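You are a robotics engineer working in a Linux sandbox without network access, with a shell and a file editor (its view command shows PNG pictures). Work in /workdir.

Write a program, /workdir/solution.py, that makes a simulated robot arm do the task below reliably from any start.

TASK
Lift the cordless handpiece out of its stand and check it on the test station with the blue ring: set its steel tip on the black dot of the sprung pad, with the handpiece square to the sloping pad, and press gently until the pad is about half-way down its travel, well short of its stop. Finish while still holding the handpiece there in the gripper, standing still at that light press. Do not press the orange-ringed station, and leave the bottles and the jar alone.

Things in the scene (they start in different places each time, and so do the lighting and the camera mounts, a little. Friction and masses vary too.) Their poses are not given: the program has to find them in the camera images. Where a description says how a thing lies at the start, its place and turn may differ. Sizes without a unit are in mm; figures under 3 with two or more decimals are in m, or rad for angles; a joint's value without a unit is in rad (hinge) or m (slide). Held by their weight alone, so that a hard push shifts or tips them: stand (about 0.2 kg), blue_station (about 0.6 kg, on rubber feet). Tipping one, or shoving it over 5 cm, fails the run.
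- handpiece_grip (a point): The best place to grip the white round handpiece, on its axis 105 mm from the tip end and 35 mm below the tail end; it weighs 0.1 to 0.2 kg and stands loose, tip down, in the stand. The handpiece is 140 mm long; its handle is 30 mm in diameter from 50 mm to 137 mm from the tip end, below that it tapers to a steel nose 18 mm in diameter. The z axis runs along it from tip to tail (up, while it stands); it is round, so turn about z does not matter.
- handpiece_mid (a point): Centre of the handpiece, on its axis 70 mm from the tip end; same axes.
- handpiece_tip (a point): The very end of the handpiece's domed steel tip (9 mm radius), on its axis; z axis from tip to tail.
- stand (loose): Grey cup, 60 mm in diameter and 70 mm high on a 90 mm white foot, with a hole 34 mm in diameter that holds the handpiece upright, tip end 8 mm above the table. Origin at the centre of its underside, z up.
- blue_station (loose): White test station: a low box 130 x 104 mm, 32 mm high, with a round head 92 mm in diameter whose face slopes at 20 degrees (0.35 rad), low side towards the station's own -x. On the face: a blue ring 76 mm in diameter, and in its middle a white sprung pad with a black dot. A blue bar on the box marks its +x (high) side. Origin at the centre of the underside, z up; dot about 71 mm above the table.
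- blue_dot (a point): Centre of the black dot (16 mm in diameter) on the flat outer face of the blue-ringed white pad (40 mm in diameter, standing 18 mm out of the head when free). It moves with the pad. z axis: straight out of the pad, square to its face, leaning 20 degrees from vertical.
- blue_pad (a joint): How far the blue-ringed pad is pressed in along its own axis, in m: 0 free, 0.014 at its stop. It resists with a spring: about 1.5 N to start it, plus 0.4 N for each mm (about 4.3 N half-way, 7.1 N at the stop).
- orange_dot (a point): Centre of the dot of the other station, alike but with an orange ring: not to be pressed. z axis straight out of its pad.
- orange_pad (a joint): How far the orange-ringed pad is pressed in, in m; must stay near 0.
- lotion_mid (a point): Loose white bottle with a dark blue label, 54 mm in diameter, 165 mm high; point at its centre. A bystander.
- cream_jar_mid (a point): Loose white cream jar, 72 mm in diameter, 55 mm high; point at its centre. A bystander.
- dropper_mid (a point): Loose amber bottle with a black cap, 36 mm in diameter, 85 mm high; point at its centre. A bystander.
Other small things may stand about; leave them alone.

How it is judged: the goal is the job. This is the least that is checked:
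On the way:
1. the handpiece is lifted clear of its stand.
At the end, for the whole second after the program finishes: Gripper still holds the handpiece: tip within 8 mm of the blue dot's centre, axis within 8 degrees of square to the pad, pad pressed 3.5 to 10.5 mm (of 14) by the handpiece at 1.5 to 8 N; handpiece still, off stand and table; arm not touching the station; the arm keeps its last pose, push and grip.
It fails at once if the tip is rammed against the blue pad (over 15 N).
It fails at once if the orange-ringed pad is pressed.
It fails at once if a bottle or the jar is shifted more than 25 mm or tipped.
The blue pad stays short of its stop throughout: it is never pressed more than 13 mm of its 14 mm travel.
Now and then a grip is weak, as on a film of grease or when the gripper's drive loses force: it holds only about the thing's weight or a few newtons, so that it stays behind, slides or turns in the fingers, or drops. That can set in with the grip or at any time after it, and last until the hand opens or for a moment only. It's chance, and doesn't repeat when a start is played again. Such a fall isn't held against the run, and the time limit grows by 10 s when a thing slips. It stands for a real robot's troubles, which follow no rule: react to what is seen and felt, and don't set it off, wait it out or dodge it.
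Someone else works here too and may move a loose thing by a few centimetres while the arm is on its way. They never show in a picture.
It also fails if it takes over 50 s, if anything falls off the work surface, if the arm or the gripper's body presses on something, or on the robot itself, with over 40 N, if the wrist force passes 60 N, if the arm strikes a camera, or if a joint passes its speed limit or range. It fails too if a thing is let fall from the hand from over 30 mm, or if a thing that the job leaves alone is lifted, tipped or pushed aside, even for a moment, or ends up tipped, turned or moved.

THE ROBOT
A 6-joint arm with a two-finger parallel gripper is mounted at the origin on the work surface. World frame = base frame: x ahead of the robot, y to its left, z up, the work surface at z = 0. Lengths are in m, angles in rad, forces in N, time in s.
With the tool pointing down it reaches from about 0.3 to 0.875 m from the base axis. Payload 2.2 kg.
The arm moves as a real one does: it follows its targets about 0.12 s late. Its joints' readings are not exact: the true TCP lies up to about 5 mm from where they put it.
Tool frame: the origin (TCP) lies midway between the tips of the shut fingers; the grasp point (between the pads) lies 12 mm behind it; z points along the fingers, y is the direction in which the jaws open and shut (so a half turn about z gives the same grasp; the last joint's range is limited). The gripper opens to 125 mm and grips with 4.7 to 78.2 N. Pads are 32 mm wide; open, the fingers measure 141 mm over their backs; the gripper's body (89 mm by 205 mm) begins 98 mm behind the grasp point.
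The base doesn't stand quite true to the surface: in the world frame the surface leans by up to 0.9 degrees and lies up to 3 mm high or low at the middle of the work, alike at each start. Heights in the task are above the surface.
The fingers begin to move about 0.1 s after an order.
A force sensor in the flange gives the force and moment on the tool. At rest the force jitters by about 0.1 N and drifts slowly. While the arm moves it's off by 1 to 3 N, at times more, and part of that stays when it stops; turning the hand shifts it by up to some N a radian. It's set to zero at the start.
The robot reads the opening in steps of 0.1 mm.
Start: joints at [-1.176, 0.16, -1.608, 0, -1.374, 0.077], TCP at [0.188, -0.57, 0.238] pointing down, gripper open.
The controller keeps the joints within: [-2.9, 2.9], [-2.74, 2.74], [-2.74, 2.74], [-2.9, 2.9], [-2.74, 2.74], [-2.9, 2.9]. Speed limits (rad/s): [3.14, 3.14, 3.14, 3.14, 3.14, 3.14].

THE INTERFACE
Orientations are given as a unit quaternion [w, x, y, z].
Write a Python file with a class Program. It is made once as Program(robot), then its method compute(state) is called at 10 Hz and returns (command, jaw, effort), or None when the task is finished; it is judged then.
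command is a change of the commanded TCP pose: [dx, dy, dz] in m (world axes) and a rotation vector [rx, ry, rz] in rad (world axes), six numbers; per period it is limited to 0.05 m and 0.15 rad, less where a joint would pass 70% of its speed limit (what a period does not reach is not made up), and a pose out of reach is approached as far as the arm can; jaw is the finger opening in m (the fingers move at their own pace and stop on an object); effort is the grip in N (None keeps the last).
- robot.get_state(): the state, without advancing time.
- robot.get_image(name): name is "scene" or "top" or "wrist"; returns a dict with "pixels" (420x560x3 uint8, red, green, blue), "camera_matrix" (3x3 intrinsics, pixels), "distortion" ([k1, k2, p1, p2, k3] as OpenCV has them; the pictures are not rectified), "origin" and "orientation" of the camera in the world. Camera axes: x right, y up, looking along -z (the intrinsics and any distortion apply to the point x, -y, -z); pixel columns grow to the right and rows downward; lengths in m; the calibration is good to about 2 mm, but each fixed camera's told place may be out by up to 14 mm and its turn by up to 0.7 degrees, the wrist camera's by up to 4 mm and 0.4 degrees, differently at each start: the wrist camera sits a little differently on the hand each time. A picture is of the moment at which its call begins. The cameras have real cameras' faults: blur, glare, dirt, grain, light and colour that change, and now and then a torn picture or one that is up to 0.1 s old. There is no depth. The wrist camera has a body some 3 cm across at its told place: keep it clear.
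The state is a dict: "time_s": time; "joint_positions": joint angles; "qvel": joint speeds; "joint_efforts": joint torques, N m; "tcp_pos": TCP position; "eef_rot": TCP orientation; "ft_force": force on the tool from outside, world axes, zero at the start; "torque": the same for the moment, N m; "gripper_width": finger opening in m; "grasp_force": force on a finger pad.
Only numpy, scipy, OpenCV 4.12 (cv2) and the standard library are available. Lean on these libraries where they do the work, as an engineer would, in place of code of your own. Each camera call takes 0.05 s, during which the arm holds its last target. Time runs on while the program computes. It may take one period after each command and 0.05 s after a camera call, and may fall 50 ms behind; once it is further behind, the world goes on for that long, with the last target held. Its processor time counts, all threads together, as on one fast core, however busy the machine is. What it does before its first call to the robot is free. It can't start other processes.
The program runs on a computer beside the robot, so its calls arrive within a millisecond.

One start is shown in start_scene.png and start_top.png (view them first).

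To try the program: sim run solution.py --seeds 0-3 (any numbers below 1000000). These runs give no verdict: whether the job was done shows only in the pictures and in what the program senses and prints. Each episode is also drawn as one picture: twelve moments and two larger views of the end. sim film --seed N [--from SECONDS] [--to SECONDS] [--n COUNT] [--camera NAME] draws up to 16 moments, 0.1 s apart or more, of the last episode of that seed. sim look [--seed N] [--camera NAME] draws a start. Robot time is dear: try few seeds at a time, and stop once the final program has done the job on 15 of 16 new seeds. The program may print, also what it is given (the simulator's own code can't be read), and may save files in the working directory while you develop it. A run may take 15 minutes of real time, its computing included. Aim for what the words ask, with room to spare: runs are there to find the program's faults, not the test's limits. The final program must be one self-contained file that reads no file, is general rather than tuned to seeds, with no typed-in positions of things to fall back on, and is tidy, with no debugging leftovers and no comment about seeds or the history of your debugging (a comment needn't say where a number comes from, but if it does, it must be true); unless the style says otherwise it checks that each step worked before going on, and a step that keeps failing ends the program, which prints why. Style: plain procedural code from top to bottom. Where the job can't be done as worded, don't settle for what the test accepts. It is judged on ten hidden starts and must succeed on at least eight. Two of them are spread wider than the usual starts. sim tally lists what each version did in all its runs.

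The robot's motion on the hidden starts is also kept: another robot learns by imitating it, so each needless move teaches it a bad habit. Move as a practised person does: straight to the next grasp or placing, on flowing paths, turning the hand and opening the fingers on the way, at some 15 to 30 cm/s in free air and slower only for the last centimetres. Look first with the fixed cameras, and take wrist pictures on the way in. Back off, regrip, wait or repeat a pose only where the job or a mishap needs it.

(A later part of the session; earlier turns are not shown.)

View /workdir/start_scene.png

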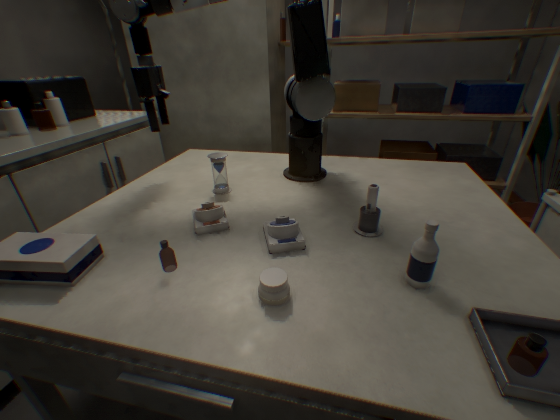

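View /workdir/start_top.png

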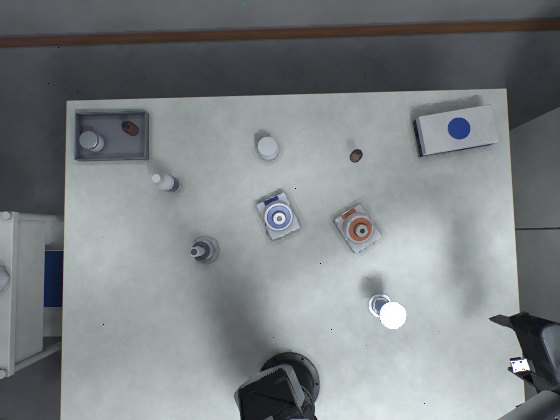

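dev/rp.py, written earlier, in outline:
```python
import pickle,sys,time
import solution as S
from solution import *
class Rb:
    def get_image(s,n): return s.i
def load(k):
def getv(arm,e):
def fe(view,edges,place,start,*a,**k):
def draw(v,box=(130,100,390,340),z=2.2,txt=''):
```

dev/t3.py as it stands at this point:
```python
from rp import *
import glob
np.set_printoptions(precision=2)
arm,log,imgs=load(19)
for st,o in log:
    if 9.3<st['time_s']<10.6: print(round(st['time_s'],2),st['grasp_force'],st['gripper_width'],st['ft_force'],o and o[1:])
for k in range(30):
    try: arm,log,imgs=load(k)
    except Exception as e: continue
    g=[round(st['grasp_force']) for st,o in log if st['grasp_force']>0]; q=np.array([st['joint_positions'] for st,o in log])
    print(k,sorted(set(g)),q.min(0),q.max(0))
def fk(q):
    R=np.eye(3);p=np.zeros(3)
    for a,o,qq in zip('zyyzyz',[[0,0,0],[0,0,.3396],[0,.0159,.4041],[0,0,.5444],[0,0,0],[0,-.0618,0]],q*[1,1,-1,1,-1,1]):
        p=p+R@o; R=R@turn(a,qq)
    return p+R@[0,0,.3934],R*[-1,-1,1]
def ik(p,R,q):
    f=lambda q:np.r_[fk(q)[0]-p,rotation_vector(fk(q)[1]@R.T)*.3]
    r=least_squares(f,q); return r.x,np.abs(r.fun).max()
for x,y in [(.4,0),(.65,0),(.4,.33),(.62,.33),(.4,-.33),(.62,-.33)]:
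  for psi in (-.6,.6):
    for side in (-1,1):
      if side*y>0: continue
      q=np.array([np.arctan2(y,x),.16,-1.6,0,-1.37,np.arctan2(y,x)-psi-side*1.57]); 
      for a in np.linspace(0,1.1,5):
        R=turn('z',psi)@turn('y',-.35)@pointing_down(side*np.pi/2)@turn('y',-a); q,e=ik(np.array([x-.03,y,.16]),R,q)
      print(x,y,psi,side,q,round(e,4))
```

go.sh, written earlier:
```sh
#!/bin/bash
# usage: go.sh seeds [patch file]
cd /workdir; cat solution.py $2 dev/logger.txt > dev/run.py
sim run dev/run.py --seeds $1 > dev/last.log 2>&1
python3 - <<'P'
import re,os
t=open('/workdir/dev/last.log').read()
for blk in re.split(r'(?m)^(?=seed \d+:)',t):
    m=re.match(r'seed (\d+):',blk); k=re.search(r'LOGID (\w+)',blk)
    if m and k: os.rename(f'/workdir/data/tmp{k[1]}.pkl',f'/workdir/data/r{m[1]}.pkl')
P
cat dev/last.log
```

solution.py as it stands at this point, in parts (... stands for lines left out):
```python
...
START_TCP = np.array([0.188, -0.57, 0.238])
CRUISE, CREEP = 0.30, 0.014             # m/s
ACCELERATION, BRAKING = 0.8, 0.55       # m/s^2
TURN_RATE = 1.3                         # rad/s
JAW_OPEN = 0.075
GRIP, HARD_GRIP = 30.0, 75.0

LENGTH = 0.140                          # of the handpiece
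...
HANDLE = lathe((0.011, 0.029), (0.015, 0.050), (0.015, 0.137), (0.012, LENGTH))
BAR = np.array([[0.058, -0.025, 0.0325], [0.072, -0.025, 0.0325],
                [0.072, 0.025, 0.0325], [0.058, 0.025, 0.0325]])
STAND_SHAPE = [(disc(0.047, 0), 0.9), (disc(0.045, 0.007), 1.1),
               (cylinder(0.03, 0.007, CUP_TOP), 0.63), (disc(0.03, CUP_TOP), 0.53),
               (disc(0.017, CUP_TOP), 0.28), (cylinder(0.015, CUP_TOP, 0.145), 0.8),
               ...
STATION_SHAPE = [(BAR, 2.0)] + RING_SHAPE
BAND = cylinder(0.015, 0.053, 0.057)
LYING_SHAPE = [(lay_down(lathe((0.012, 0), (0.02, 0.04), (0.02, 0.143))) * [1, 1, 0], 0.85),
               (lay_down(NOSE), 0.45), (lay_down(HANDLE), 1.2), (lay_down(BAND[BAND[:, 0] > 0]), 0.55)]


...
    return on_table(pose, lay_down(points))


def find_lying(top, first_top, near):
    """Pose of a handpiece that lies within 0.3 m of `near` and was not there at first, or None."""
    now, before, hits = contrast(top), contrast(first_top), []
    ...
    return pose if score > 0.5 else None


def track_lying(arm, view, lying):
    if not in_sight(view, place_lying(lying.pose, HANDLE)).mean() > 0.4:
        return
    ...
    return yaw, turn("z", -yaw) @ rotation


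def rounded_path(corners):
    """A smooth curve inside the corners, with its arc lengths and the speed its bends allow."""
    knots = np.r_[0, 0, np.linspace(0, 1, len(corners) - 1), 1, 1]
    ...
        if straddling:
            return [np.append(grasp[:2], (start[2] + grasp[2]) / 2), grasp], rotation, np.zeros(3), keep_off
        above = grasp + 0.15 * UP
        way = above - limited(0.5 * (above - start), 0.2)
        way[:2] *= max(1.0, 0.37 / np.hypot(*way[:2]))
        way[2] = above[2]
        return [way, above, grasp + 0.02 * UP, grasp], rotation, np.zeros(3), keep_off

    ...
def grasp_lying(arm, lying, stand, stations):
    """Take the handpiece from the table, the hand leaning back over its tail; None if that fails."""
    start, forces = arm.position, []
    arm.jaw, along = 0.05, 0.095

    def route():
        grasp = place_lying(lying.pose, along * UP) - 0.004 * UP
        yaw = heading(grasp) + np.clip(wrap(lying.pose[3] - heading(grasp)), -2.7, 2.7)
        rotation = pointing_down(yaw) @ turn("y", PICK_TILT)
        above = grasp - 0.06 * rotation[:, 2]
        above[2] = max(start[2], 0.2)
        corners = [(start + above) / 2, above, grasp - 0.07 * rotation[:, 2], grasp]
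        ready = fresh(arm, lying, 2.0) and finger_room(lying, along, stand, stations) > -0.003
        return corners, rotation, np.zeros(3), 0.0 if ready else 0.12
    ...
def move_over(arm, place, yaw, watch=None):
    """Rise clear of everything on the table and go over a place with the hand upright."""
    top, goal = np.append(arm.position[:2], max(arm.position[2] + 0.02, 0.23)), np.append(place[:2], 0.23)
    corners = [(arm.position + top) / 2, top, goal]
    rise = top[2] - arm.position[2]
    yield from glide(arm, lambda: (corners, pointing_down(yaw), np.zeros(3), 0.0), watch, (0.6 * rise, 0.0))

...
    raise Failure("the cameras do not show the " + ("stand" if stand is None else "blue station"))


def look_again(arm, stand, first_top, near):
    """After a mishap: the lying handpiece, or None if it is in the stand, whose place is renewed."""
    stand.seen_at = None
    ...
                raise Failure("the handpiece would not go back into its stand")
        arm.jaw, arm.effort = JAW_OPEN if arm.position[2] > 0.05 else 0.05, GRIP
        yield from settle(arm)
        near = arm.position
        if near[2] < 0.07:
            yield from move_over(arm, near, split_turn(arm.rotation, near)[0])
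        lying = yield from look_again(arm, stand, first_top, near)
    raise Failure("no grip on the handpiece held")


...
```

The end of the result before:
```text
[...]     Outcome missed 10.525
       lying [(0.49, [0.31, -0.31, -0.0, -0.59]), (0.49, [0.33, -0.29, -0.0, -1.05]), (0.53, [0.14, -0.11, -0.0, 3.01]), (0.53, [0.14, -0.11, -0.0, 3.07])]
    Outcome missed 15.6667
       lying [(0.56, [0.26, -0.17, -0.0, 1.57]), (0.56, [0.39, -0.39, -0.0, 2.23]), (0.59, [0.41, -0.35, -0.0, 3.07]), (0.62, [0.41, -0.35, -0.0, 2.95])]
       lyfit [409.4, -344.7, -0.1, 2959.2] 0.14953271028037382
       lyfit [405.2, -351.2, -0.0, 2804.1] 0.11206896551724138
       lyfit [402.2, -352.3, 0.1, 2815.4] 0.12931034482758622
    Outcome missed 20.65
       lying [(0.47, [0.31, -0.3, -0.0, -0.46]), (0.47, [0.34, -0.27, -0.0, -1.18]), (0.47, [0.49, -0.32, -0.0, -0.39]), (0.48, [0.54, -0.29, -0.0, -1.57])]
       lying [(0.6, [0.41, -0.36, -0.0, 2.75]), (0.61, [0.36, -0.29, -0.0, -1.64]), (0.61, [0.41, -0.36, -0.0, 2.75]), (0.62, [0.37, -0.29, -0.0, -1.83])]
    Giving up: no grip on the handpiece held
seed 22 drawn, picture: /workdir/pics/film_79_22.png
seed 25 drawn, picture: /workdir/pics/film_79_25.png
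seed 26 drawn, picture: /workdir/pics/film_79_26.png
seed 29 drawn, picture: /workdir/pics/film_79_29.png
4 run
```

```bash
cd /workdir; for k in 22 25 26 29; do cp data/r$k.pkl data/r10$k.pkl; done; cat > dev/t3.py <<'E'
from rp import *
ims=[];w=[]
for k in (1022,1025,1026,1029):
    arm,log,imgs=load(k); T=[i for i,e in enumerate(imgs) if e[0]=='top']
    for j in T[1:3]: ims.append(draw(getv(arm,imgs[j]),(130,90,450,330),2))
    w.append(draw(getv(arm,imgs[T[1]-1]),(0,0,560,420),640/560))
    q=np.array([st['qvel'] for st,o in log]); i=np.abs(q).max(1).argmax(); print(k,log[i][0]['time_s'],q[i],log[i][0]['joint_positions'],log[i][0]['tcp_pos']*1e3)
sheet([x for i in range(4) for x in (ims[2*i],ims[2*i+1],w[i])],3)
E
python3 dev/t3.py
```

View /workdir/pics/m.png

```text
1022 19.0667 [ 0.5  0.3  0.2 -0.9 -0.3  2.2] [-0.1 -0.2 -2.2 -0.2 -0.7  0.5] [ 543.5 -179.2  154.6]
1025 6.775 [ 0.3  0.5  0.3 -0.7 -0.   1.7] [-0.3 -0.5 -2.3 -0.1 -1.1  1.5] [ 395.7 -212.7  205.2]
1026 16.45 [ 0.5  0.1  0.1 -0.9 -0.3  2.2] [ 0.3 -0.  -2.  -0.2 -0.7  0.5] [657.2  83.1 174. ]
1029 14.2833 [-0.1  0.9  0.7  0.5 -0.2 -1.6] [ 0.1 -0.6 -2.4  0.3 -1.  -0.8] [414.6  99.5 163. ]
```

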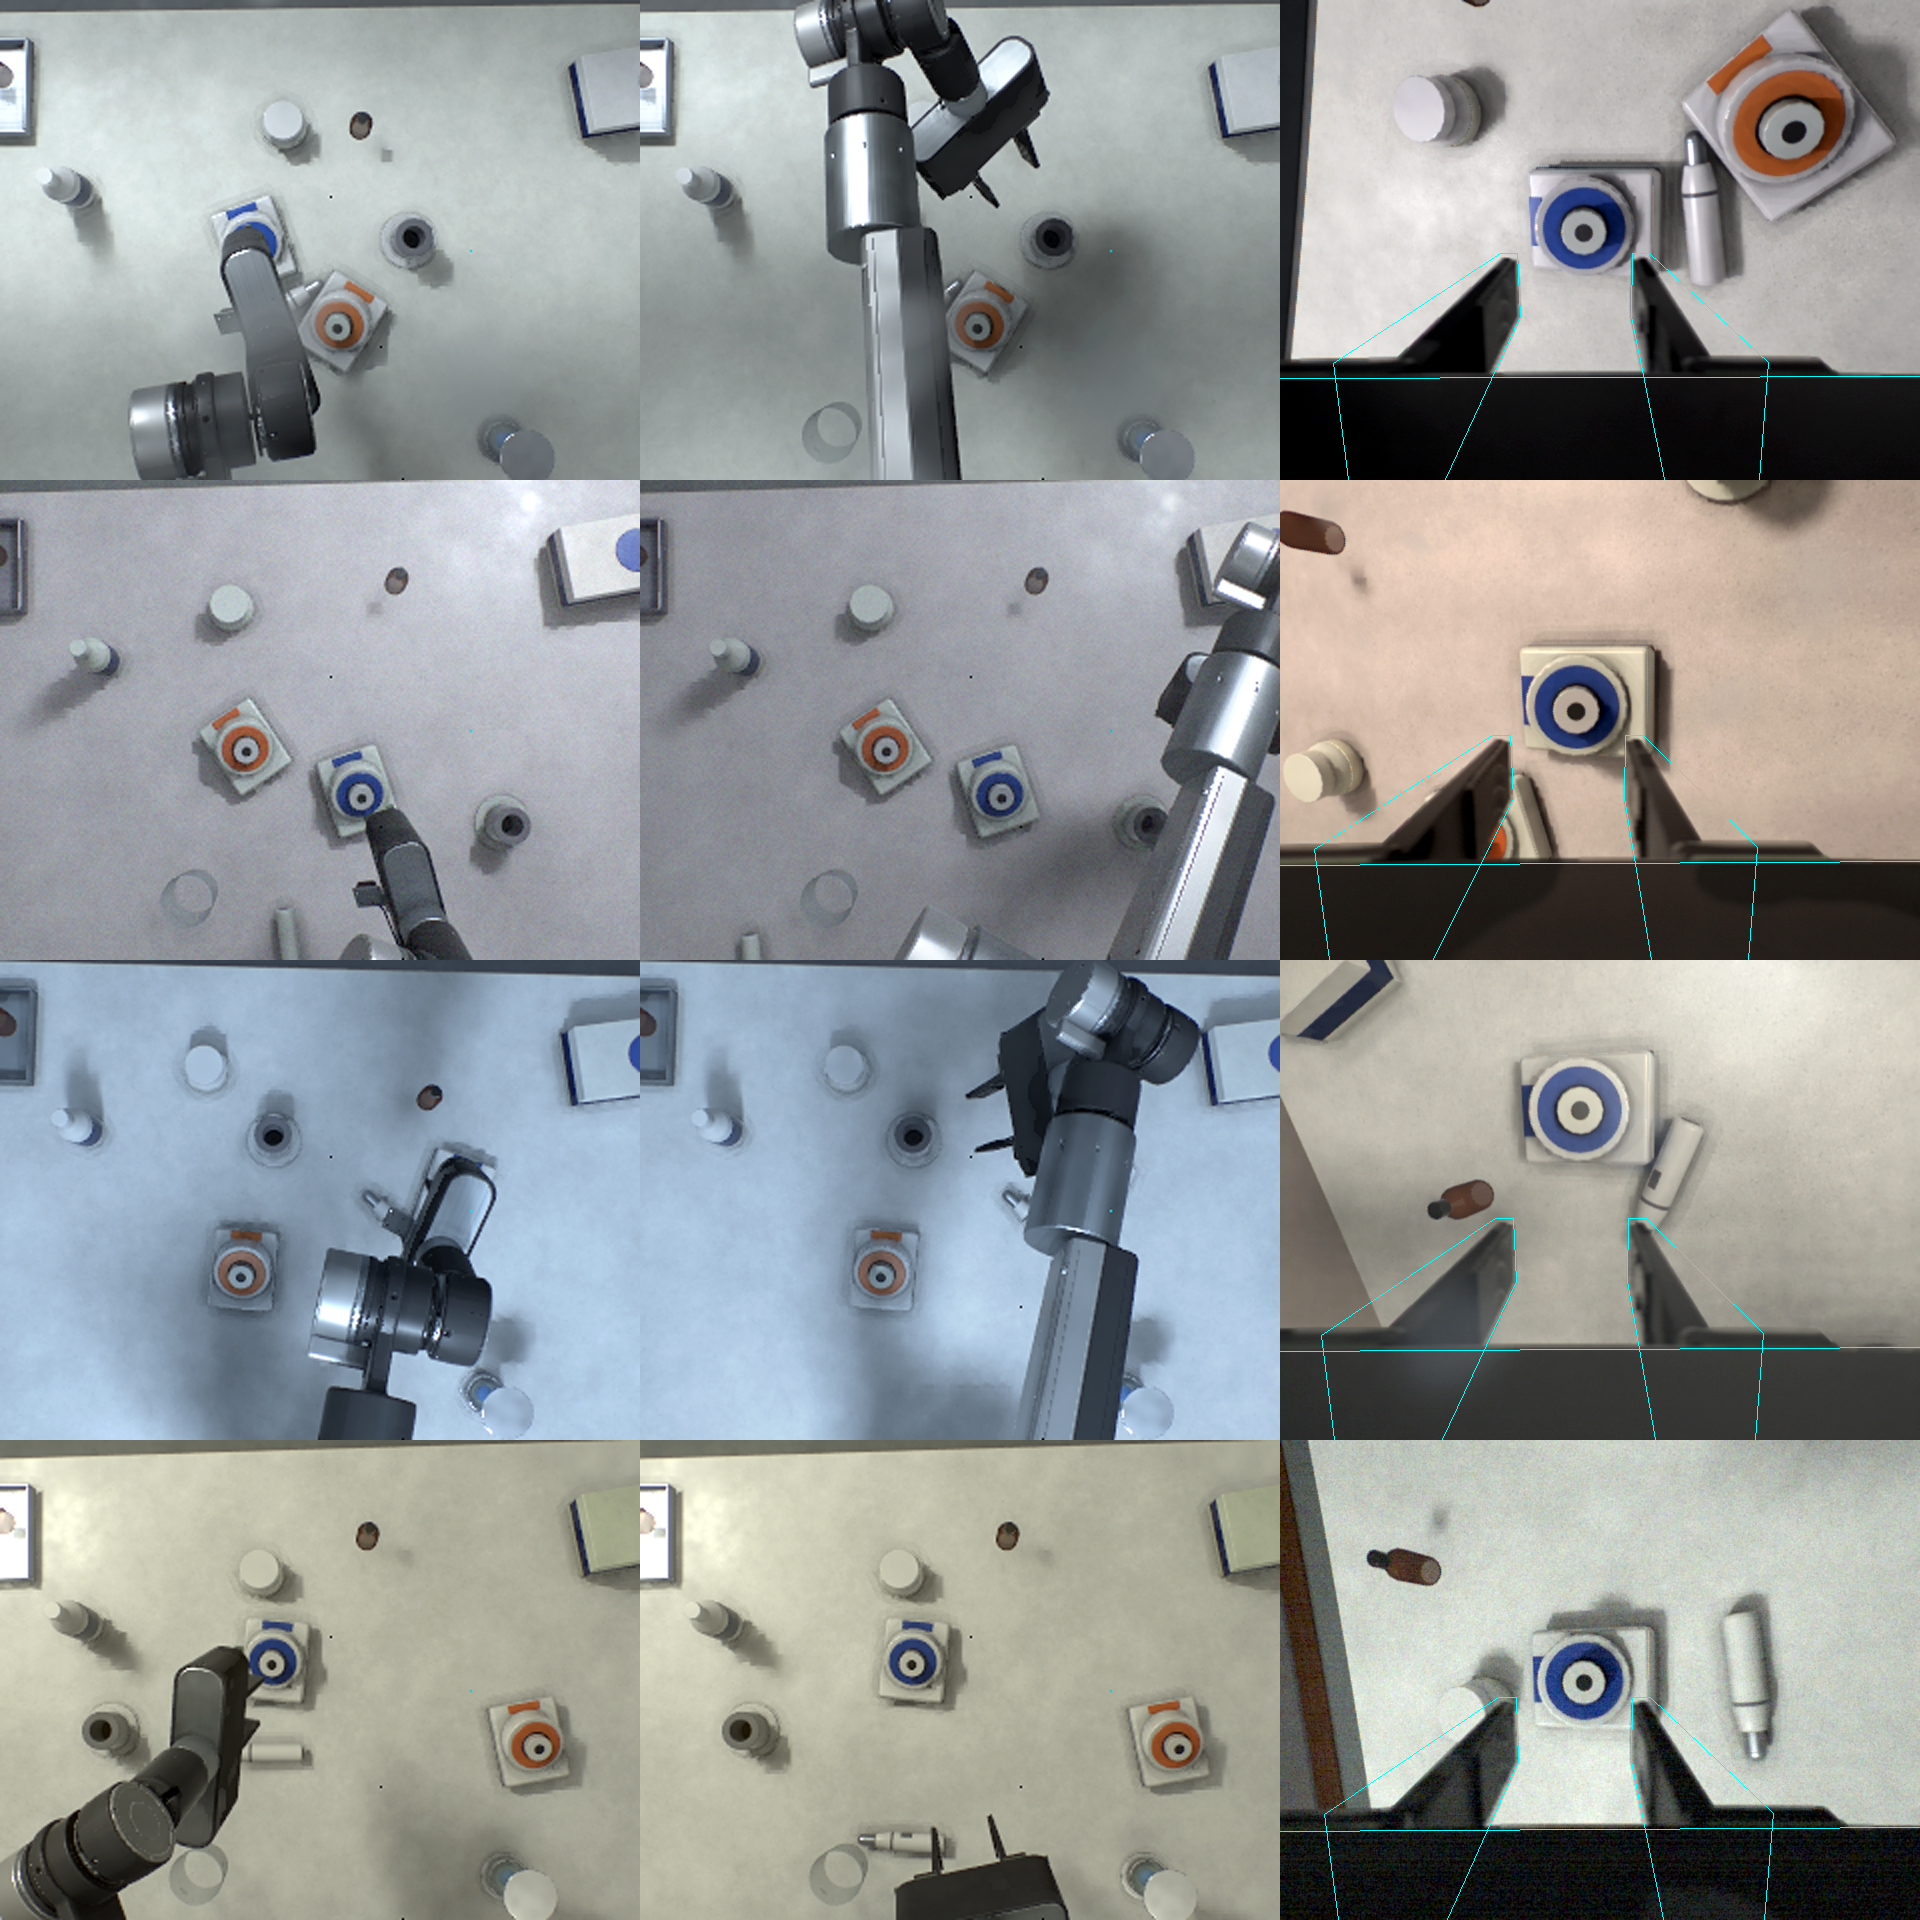

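```bash
cd /workdir; python3 - <<'E'
s=open('solution.py').read()
def rep(a,b,new):
    global s
    i=s.index(a); j=s.index(b,i); s=s[:i]+new+s[j:]
def sub(a,b):
    global s
    assert a in s,a
    s=s.replace(a,b)
sub("TURN_RATE = 1.3 ","TURN_RATE = 1.0 ")
sub("(lay_down(NOSE), 0.45)","(lay_down(NOSE), 0.6)")
rep("def find_lying(","def track_lying",'''def find_lying(top, first_top, known):
    """Pose of the lying handpiece, from what is new in the top picture but for `known` solids."""
    (now, blur), before = contrast(top), contrast(first_top)[0]
    new = now - before
    for solid in known:
        cv2.fillConvexPoly(new, outline(top, solid).astype(np.int32), 0)
    energy = cv2.GaussianBlur(new ** 2, (0, 0), 8)
    hits = []
    for _ in range(8):
        pixel = cv2.minMaxLoc(energy)[3]
        cv2.circle(energy, pixel, 22, 0, -1)
        pose = np.append(back_project(top, np.array(pixel, float), 0.0), 0)
        for reach, turns in ((0.06, ALL_TURNS), (0.01, SMALL_TURNS / 3)):
            score, pose = match_turned(top, (new, blur), LYING_SHAPE, pose, reach, turns)
        hits.append((score, pose))
    score, pose = max(hits, key=lambda hit: hit[0])
    print('   lying', sorted([(round(h[0], 2), np.round(h[1], 2).tolist()) for h in hits])[-4:])
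    return pose if score > 0.5 else None


''')
sub("    energy = cv2.GaussianBlur(new ** 2, (0, 0), 8)\n",'''    within = np.zeros_like(new)
    cv2.fillConvexPoly(within, outline(top, disc(0.88, 0).clip([0.15, -0.55, 0], 0.88)).astype(np.int32), 1)
    energy = cv2.GaussianBlur(new ** 2, (0, 0), 8) * within
''')
rep("def look_again(","def job",'''def look_again(arm, stand, station, first_top):
    """After a mishap: the lying handpiece, or None if it is in the stand, whose place is renewed."""
    stand.seen_at = None
    for _ in range(2):
        track_stand(arm, wrist_view(arm), stand)
        if stand.seen_at:
            return None
    yield from move_over(arm, START_TCP, heading(START_TCP))
    for _ in range(3):
        yield from settle(arm)
        top = take_view(arm, "top")
        place = find_stand(top, take_view(arm, "scene"))
        known = [cylinder(0.04, 0, SEAT + LENGTH) + stand.pose[:3], on_table(station.pose, BOX)]
        pose = find_lying(top, first_top, known)
        if pose is not None:
            return tracked(pose)
        if place is not None and np.linalg.norm(place - stand.pose[:3]) < 0.1:
            stand.pose = np.r_[place, 0, 0]
            return None
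    raise Failure("the handpiece is nowhere to be seen")


''')
sub("STAND_SHAPE = [(disc","BOX = np.array([[x, y, z] for x in (-0.056, 0.074) for y in (-0.052, 0.052) for z in (0, 0.032)])\nSTAND_SHAPE = [(disc")
sub('''        near = arm.position
        if near[2] < 0.07:
            yield from move_over(arm, near, split_turn(arm.rotation, near)[0])
        lying = yield from look_again(arm, stand, first_top, near)
''','''        lying = yield from look_again(arm, stand, station, first_top)
''')
sub('''    corners = [(arm.position + top) / 2, top, goal]
''','''    corners = [(arm.position + top) / 2, top, clear_of_base((top + goal) / 2), goal]
''')
sub('''        way = above - limited(0.5 * (above - start), 0.2)
        way[:2] *= max(1.0, 0.37 / np.hypot(*way[:2]))
''','''        way = clear_of_base(above - limited(0.5 * (above - start), 0.2))
''')
sub("corners = [(start + above) / 2, above,","corners = [clear_of_base((start + above) / 2), above,")
sub("def rounded_path(",'''def clear_of_base(point):
    return np.append(point[:2] * max(1.0, 0.37 / np.hypot(*point[:2])), point[2])


def rounded_path(''')
sub('''    arm.jaw, along = 0.05, 0.095
''','''    arm.jaw, along = 0.05, 0.095
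    wrist = on_table(lying.pose, np.array([-0.025 - HAND_LENGTH * np.sin(PICK_TILT), 0, 0]))
    if not 0.22 < np.hypot(*wrist[:2]) < 0.86:
        raise Failure("the handpiece has rolled out of reach")
''')
sub("JAW_OPEN = 0.075\n","HAND_LENGTH = 0.393                     # from the wrist's centre to the TCP\nJAW_OPEN = 0.075\n")
open('solution.py','w').write(s)
E
F="grep -v -e printed -e LOGID -e None"; dev/go.sh 26,21,17,5 dev/p_drop.txt | $F | grep -v -e ' stand '
```

```text
seed 26: ran (41.77 s, 1.37 s of it while the program computed)
  peaks (forces smoothed over 0.04 s; joint_speed as a share of its limit): {'wrist_N': 4.96, 'joint_speed': 0.39}
       station 5.92 [557.6, -245.7, 2.1, -324.0] 5.9167 [0.3, 0.0, -46.0, 0.0] 133.6
       station 6.17 [557.8, -244.9, 1.8, -326.3] 6.1667 [0.3, 0.0, -46.0, 0.0] 87.6
    Outcome lost 6.1667
       lying [(0.5, [0.51, -0.15, -0.0, 0.85]), (0.5, [0.51, -0.15, -0.0, 0.85]), (0.5, [0.51, -0.14, -0.0, 0.85]), (0.51, [0.51, -0.14, -0.0, 0.85])]
       lyfit [519.8, -153.3, -0.2, 867.4] 0.8275862068965517
       lyfit [520.0, -153.4, -0.8, 864.3] 0.8362068965517241
       lyfit [520.3, -153.2, -1.5, 863.5] 0.8275862068965517
       lyfit [520.4, -153.1, -1.7, 864.4] 0.8793103448275862
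       lyfit [520.5, -152.8, -2.4, 863.3] 0.8620689655172413
       lyfit [520.6, -152.7, -2.8, 862.6] 0.8879310344827587
       lyfit [520.6, -152.7, -3.0, 863.2] 0.8706896551724138
       lyfit [520.7, -152.6, -3.2, 863.4] 0.8620689655172413
       lyfit [520.7, -152.5, -3.4, 864.0] 0.853448275862069
       lyfit [520.7, -152.5, -3.5, 863.6] 0.8793103448275862
       lyfit [520.7, -152.5, -3.6, 864.1] 0.8620689655172413
    Outcome missed 15.175
       lying [(0.5, [0.51, -0.15, -0.0, 0.85]), (0.5, [0.51, -0.15, -0.0, 0.85]), (0.5, [0.51, -0.14, -0.0, 0.85]), (0.51, [0.51, -0.14, -0.0, 0.85])]
       lyfit [519.7, -153.4, -0.1, 867.6] 0.8448275862068966
       lyfit [519.9, -153.5, -0.5, 864.2] 0.8275862068965517
       lyfit [520.2, -153.3, -1.3, 863.1] 0.8362068965517241
       lyfit [520.3, -153.1, -1.7, 864.8] 0.853448275862069
       lyfit [520.5, -152.8, -2.3, 863.1] 0.8706896551724138
       lyfit [520.5, -152.8, -2.6, 862.6] 0.8620689655172413
       lyfit [520.6, -152.7, -2.9, 862.9] 0.8706896551724138
       lyfit [520.7, -152.6, -3.2, 862.5] 0.8706896551724138
       lyfit [520.7, -152.5, -3.5, 863.5] 0.8620689655172413
       lyfit [520.7, -152.5, -3.5, 864.3] 0.8620689655172413
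       lyfit [520.7, -152.4, -3.7, 862.8] 0.8706896551724138
    Outcome missed 25.4
       lying [(0.5, [0.51, -0.15, -0.0, 0.85]), (0.5, [0.51, -0.15, -0.0, 0.85]), (0.5, [0.51, -0.14, -0.0, 0.85]), (0.51, [0.51, -0.14, -0.0, 0.85])]
       lyfit [519.7, -153.3, -0.1, 869.7] 0.8275862068965517
       lyfit [519.9, -153.5, -0.4, 863.3] 0.8275862068965517
       lyfit [520.2, -153.2, -1.3, 862.8] 0.8362068965517241
       lyfit [520.4, -153.2, -1.5, 864.3] 0.8793103448275862
       lyfit [520.5, -152.9, -2.2, 863.0] 0.8706896551724138
       lyfit [520.5, -152.8, -2.6, 862.1] 0.8706896551724138
       lyfit [520.6, -152.7, -2.9, 863.5] 0.8706896551724138
       lyfit [520.7, -152.6, -3.3, 863.4] 0.8620689655172413
       lyfit [520.6, -152.5, -3.3, 866.0] 0.8362068965517241
       lyfit [520.8, -152.5, -3.6, 862.9] 0.8706896551724138
       lyfit [520.7, -152.4, -3.8, 864.1] 0.8706896551724138
    Outcome missed 35.6583
       lying [(0.5, [0.51, -0.15, -0.0, 0.85]), (0.5, [0.51, -0.15, -0.0, 0.85]), (0.5, [0.51, -0.14, -0.0, 0.85]), (0.51, [0.51, -0.14, -0.0, 0.85])]
    Giving up: no grip on the handpiece held
seed 21: ran (22.5 s, 0.45 s of it while the program computed)
  peaks (forces smoothed over 0.04 s; joint_speed as a share of its limit): {'wrist_N': 5.36, 'joint_speed': 0.38}
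    Outcome lost 5.4833
       lying [(0.51, [0.38, -0.2, -0.0, -0.85]), (0.51, [0.39, -0.2, -0.0, -0.79]), (0.51, [0.39, -0.2, -0.0, -0.79]), (0.52, [0.38, -0.2, -0.0, -0.79])]
       lyfit [365.3, -211.6, -0.6, -729.4] 0.7068965517241379
       lyfit [366.2, -211.3, -1.4, -735.4] 0.7222222222222222
       lyfit [365.9, -211.3, -2.3, -738.2] 0.7413793103448276
       lyfit [366.3, -210.6, -3.2, -734.3] 0.7327586206896551
       lyfit [366.4, -209.7, -2.8, -734.8] 0.7222222222222222
       station 15.35 [601.2, 245.4, -0.1, -377.2] 15.35 [-54.4, 0.0, -24.8, 1102.8] 273.6
       station 15.7 [602.7, 246.3, -1.1, -372.2] 15.7 [-54.4, 0.0, -25.0, 1098.3] 190.3
       station 16.05 [604.7, 246.8, -2.1, -366.9] 16.05 [-54.4, 0.0, -24.8, 1102.8] 112.0
       station 16.4 [606.1, 247.1, -1.2, -368.6] 16.4 [-54.4, 0.0, -25.0, 1098.3] 65.7
       station 16.85 [607.7, 246.8, 1.8, -379.0] 16.85 [-54.4, 0.0, -25.2, 1093.8] 64.5
       station 17.1 [607.5, 246.9, 1.1, -376.9] 17.1 [-53.8, 0.0, -26.2, 1071.3] 53.6
       station 17.35 [607.4, 246.9, 0.5, -374.0] 17.35 [-53.2, 0.0, -27.0, 1053.3] 41.4
       station 17.6 [607.2, 246.8, 0.3, -376.3] 17.6 [-53.2, 0.0, -27.2, 1048.8] 31.4
       station 17.85 [607.2, 246.4, 0.2, -373.7] 17.85 [-53.8, 0.0, -25.9, 1075.8] 26.9
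       station 18.1 [606.9, 247.0, -0.3, -374.8] 18.1 [-53.2, 0.0, -26.7, 1057.8] 19.6
       station 18.35 [606.9, 245.8, -0.3, -351.3] 18.35 [-53.2, 0.0, -26.7, 1057.8] 16.5
       station 18.6 [606.9, 244.9, -0.1, -365.1] 18.6 [-53.2, 0.0, -26.7, 1057.8] 15.1
       press -15.8 0.42 -0.0 0.42
    The tip is not over the dot; lining up again.
       station 18.95 [606.8, 244.6, 0.4, -370.5] 18.95 [-53.8, 0.0, -25.6, 1080.3] 16.1
       station 19.2 [606.5, 245.4, 0.2, -360.8] 19.2 [-53.8, 0.0, -25.6, 1080.3] 17.7
       station 19.45 [606.6, 244.9, -0.1, -368.8] 19.45 [-53.8, 0.0, -25.6, 1080.3] 13.7
       press -15.2 -0.16 -0.0 -0.16
    The tip is not over the dot; lining up again.
       station 19.7 [606.6, 244.7, 0.2, -369.9] 19.7 [-54.3, 0.0, -24.6, 1102.8] 15.5
       station 19.95 [606.4, 245.5, 0.0, -362.3] 19.95 [-54.3, 0.0, -24.6, 1102.8] 18.4
       station 20.2 [606.5, 245.2, -0.4, -355.5] 20.2 [-54.3, 0.0, -24.6, 1102.8] 13.6
       press -15.5 -0.23 -0.0 -0.23
    The tip is not over the dot; lining up again.
       station 20.45 [606.6, 244.8, 0.0, -364.6] 20.45 [-54.3, 0.0, -24.4, 1107.3] 14.2
       station 20.7 [606.5, 245.5, -0.1, -359.0] 20.7 [-54.3, 0.0, -24.4, 1107.3] 17.7
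       station 20.95 [606.6, 245.2, -0.5, -347.3] 20.95 [-54.3, 0.0, -24.4, 1107.3] 14.0
       press -15.6 0.1 -0.0 0.1
    The tip is not over the dot; lining up again.
    Giving up: the tip could not be lined up with the blue dot
seed 17: ran (49.9 s, 1.55 s of it while the program computed)
  peaks (forces smoothed over 0.04 s; joint_speed as a share of its limit): {'wrist_N': 4.99, 'joint_speed': 0.41}
    Outcome lost 6.8
       lying [(0.37, [0.39, 0.77, -0.0, 0.07]), (0.46, [0.09, 0.09, -0.0, -1.57]), (0.51, [0.2, -0.09, -0.0, 3.01]), (0.56, [0.11, -0.02, -0.0, 1.9])]
    Outcome missed 17.1667
       lying [(0.36, [0.39, 0.77, -0.0, 0.07]), (0.46, [0.09, 0.09, -0.0, -1.57]), (0.51, [0.2, -0.09, -0.0, 3.01]), (0.56, [0.11, -0.02, -0.0, 1.9])]
    Outcome missed 29.8417
       lying [(0.36, [0.39, 0.77, -0.0, 0.07]), (0.46, [0.09, 0.09, -0.0, -1.57]), (0.51, [0.2, -0.09, -0.0, 3.01]), (0.56, [0.11, -0.02, -0.0, 1.9])]
    Outcome missed 42.5
       lying [(0.34, [0.39, 0.77, -0.0, 0.07]), (0.46, [0.09, 0.09, -0.0, -1.57]), (0.51, [0.2, -0.09, -0.0, 3.01]), (0.56, [0.11, -0.02, -0.0, 1.9])]
    Giving up: no grip on the handpiece held
seed 5: ran (30.02 s, 0.53 s of it while the program computed)
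  peaks (forces smoothed over 0.04 s; joint_speed as a share of its limit): {'wrist_N': 4.7, 'joint_speed': 0.47}
    Outcome lost 4.9667
       lying [(0.46, [0.29, 0.55, -0.0, 0.13]), (0.57, [0.4, 0.57, -0.0, -3.01]), (0.57, [0.4, 0.57, -0.0, -3.01]), (0.57, [0.4, 0.57, -0.0, -3.01])]
       lyfit [392.2, 587.1, -0.3, -3058.5] 0.6288659793814433
       lyfit [392.1, 586.6, -0.9, -3078.6] 0.5862068965517241
       lyfit [392.3, 586.0, -1.0, -3092.5] 0.603448275862069
       lyfit [391.5, 586.6, -2.5, -3073.5] 0.6896551724137931
       lyfit [391.2, 586.4, -3.1, -3073.8] 0.6293103448275862
       station 21.32 [549.3, 312.3, 1.5, -460.4] 21.325 [-37.9, 0.0, -23.8, 1075.8] 242.7
       station 21.68 [549.5, 311.2, -1.0, -472.8] 21.675 [-37.9, 0.0, -23.8, 1075.8] 201.2
       station 22.02 [548.9, 310.5, -2.3, -470.1] 22.025 [-37.9, 0.0, -24.2, 1066.8] 168.3
       station 22.38 [548.2, 310.3, -2.8, -466.5] 22.375 [-36.9, 0.0, -24.7, 1039.8] 134.0
       station 22.73 [547.8, 310.6, -2.5, -466.4] 22.725 [-36.9, 0.0, -24.9, 1035.3] 100.0
       station 23.07 [547.6, 310.9, -2.5, -465.8] 23.075 [-36.8, 0.0, -25.0, 1030.8] 69.2
       station 23.43 [547.7, 311.3, -1.8, -464.1] 23.425 [-36.4, 0.0, -25.3, 1017.3] 45.8
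       station 23.77 [547.7, 311.6, -1.0, -459.0] 23.775 [-35.9, 0.0, -25.5, 1003.8] 31.3
       station 24.23 [547.7, 312.2, -0.2, -446.3] 24.225 [-35.9, 0.0, -25.5, 1003.8] 36.0
       station 24.48 [547.4, 312.5, -0.8, -446.4] 24.475 [-35.9, 0.0, -25.5, 1003.8] 25.5
       station 24.73 [547.3, 312.7, -1.3, -448.7] 24.725 [-35.4, 0.0, -25.7, 990.3] 13.6
       station 24.98 [547.2, 312.4, -1.1, -442.3] 24.975 [-35.4, 0.0, -25.7, 990.3] 6.2
       station 25.23 [547.1, 312.5, -1.4, -440.7] 25.225 [-35.4, 0.0, -25.6, 994.8] 4.7
       station 25.48 [546.8, 311.4, -1.5, -425.4] 25.475 [-35.4, 0.0, -25.6, 994.8] 2.4
       station 25.73 [546.7, 311.0, -1.2, -419.8] 25.725 [-35.4, 0.0, -25.6, 994.8] 1.1
       press -19.6 -1.86 -0.0 -1.86
       press -16.0 -1.52 -0.0 -1.69
       station 26.07 [546.5, 310.5, -0.7, -417.1] 26.075 [-35.4, 0.0, -25.6, 994.8] 1.2
       press -14.4 -1.59 -0.0 -1.66
       press -13.4 -1.64 -0.0 -1.65
       press -11.8 -2.33 -0.0 -1.79
       station 26.43 [546.4, 310.3, -0.5, -415.3] 26.425 [-35.4, 0.0, -25.6, 994.8] 0.9
       press -9.9 -1.52 -0.0 -1.74
       press -8.8 -1.36 -0.0 -1.69
       press -7.3 -1.46 -0.0 -1.66
       station 26.77 [546.3, 310.2, -0.5, -414.0] 26.775 [-35.4, 0.0, -25.6, 994.8] 0.9
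       press -5.6 -1.34 -0.0 -1.62
       press -4.6 -2.08 -0.0 -1.67
       press -3.1 -1.77 -0.0 -1.68
       station 27.12 [546.3, 310.2, -0.4, -414.6] 27.125 [-35.4, 0.0, -25.6, 994.8] 1.0
       press -1.4 -1.66 -0.0 -1.68
       press -0.4 -1.75 -0.0 -1.68
       press 1.1 -1.9 1.2 -1.7
       station 27.48 [546.3, 310.1, -0.2, -422.8] 27.475 [-35.4, 0.0, -25.6, 994.8] 1.2
       press 2.3 -0.1 1.6 -1.71
       press 3.4 0.26 1.6 -1.72
       press 4.8 0.5 1.8 -1.72
       station 27.82 [546.3, 310.0, -0.0, -433.1] 27.825 [-35.4, 0.0, -25.6, 994.8] 1.6
       press 6.5 1.61 1.8 -1.72
       station 28.27 [546.3, 309.9, 0.1, -439.2] 28.275 [-35.4, 0.0, -25.6, 994.8] 1.7
       rest [3.55 3.73 3.83] 6.8
    Holding the pad pressed about 6.2 mm at 3.7 N.
seed 5 drawn, picture: /workdir/pics/film_83_5.png
seed 17 drawn, picture: /workdir/pics/film_83_17.png
seed 21 drawn, picture: /workdir/pics/film_83_21.png
seed 26 drawn, picture: /workdir/pics/film_83_26.png
4 run
```

View /workdir/pics/film_83_5.png

```bash
cd /workdir; for k in 5 17 21 26; do cp data/r$k.pkl data/r20$k.pkl; done; cat > dev/t3.py <<'E'
from rp import *
ims=[]
for k,ts in ((2021,(15.3,18.6)),(205,(21.3,27)),(2017,(6.9,15)),(2026,(12,14.5))):
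    arm,log,imgs=load(k); T=[i for i,e in enumerate(imgs) if e[0]=='top']
    ims.append(draw(getv(arm,imgs[T[1]]),(0,0,560,420),1.1))
    for t in ts:
        e=min([e for e in imgs if e[0]=='wrist'],key=lambda e:abs(e[1]['time_s']-t)); ims.append(draw(getv(arm,e),(0,0,560,420),1.1))
sheet(ims,3)
arm,log,imgs=load(2021); np.set_printoptions(precision=2)
for st,o in log:
    if 16.5<st['time_s']<19: print(round(st['time_s'],2),st['joint_positions'],st['tcp_pos']*1e3)
E
python3 dev/t3.py
```

View /workdir/pics/m.png

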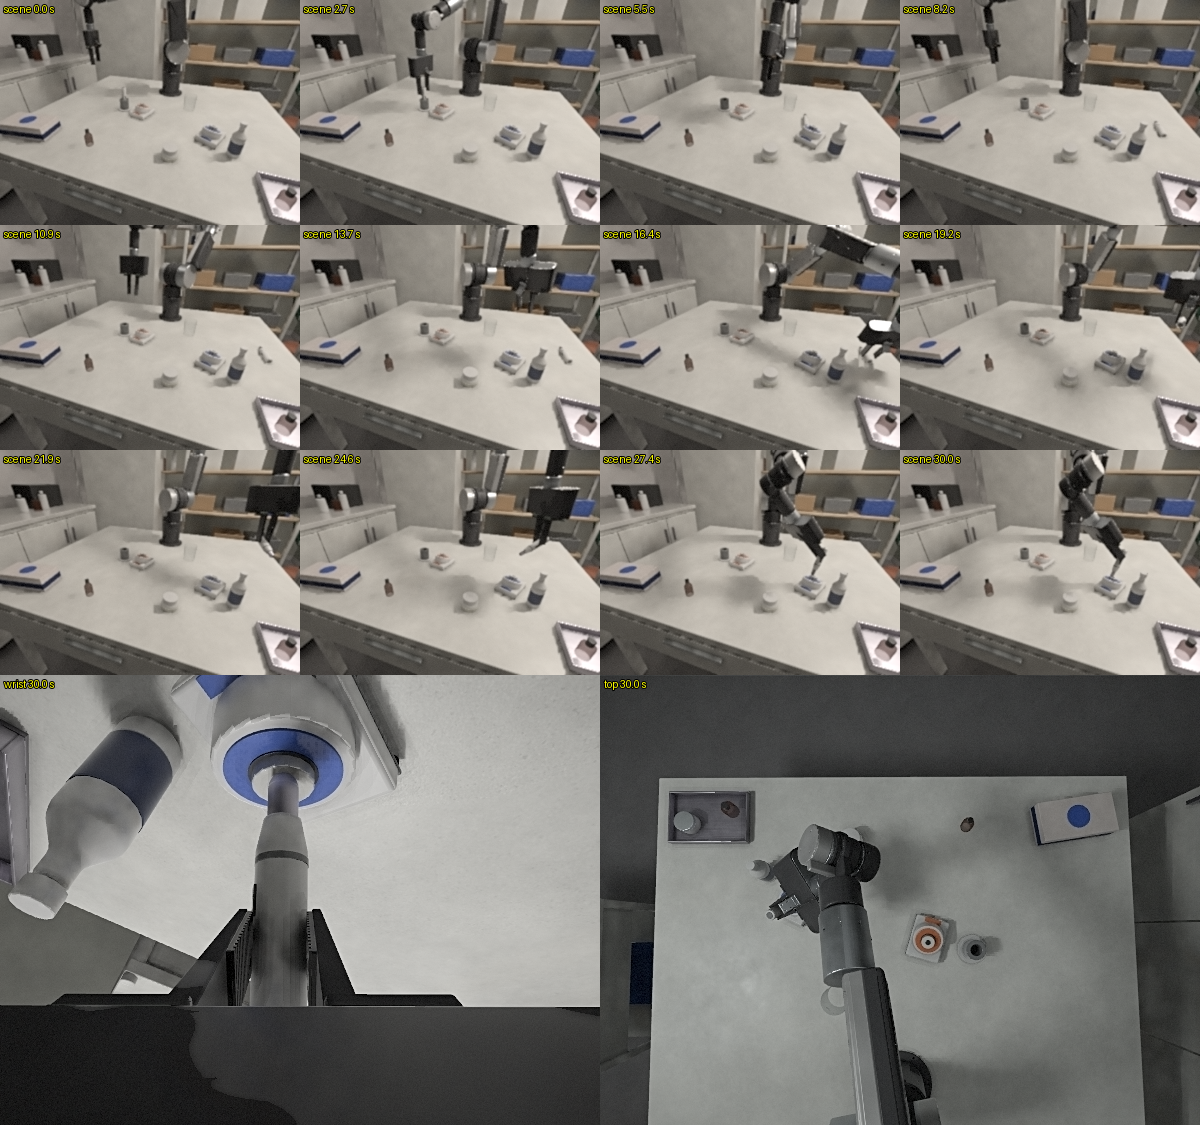

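```text
16.55 [ 0.53  0.35 -1.39  0.02 -1.4   1.7 ] [601.05 304.12 230.16]
16.65 [ 0.53  0.37 -1.37  0.02 -1.41  1.71] [605.34 311.91 232.63]
16.75 [ 0.54  0.38 -1.35  0.02 -1.41  1.71] [608.   318.57 234.07]
16.85 [ 0.54  0.38 -1.35  0.02 -1.41  1.71] [607.98 320.02 234.17]
17.0 [ 0.54  0.37 -1.36  0.02 -1.41  1.71] [603.15 320.53 234.95]
17.1 [ 0.54  0.35 -1.39  0.04 -1.39  1.69] [598.1  321.21 231.98]
17.25 [ 0.5   0.32 -1.43  0.09 -1.37  1.65] [593.61 315.8  229.15]
17.35 [ 0.47  0.3  -1.46  0.15 -1.35  1.58] [588.98 313.52 228.26]
17.5 [ 0.4   0.26 -1.5   0.25 -1.33  1.48] [585.89 303.15 227.79]
17.6 [ 0.35  0.25 -1.53  0.34 -1.32  1.39] [581.67 300.16 227.54]
17.75 [ 0.26  0.24 -1.56  0.45 -1.32  1.26] [580.46 286.65 223.38]
17.85 [ 0.2   0.25 -1.58  0.55 -1.34  1.16] [579.07 283.39 224.14]
18.0 [ 0.12  0.28 -1.59  0.65 -1.37  1.03] [577.52 269.7  215.  ]
18.1 [ 0.07  0.31 -1.59  0.72 -1.4   0.94] [578.32 266.7  212.96]
18.25 [ 0.01  0.37 -1.59  0.79 -1.43  0.86] [578.11 254.69 198.61]
18.35 [-0.01  0.39 -1.58  0.82 -1.45  0.82] [581.94 253.88 196.9 ]
18.5 [-0.02  0.42 -1.57  0.83 -1.45  0.79] [583.44 251.11 187.19]
18.6 [-0.02  0.44 -1.56  0.84 -1.45  0.77] [586.87 250.89 180.85]
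18.75 [-0.03  0.46 -1.56  0.84 -1.44  0.76] [588.38 248.53 168.89]
18.85 [-0.03  0.46 -1.56  0.84 -1.44  0.76] [590.85 248.4  167.54]
18.95 [-0.03  0.46 -1.56  0.84 -1.44  0.76] [591.06 248.13 167.29]
```

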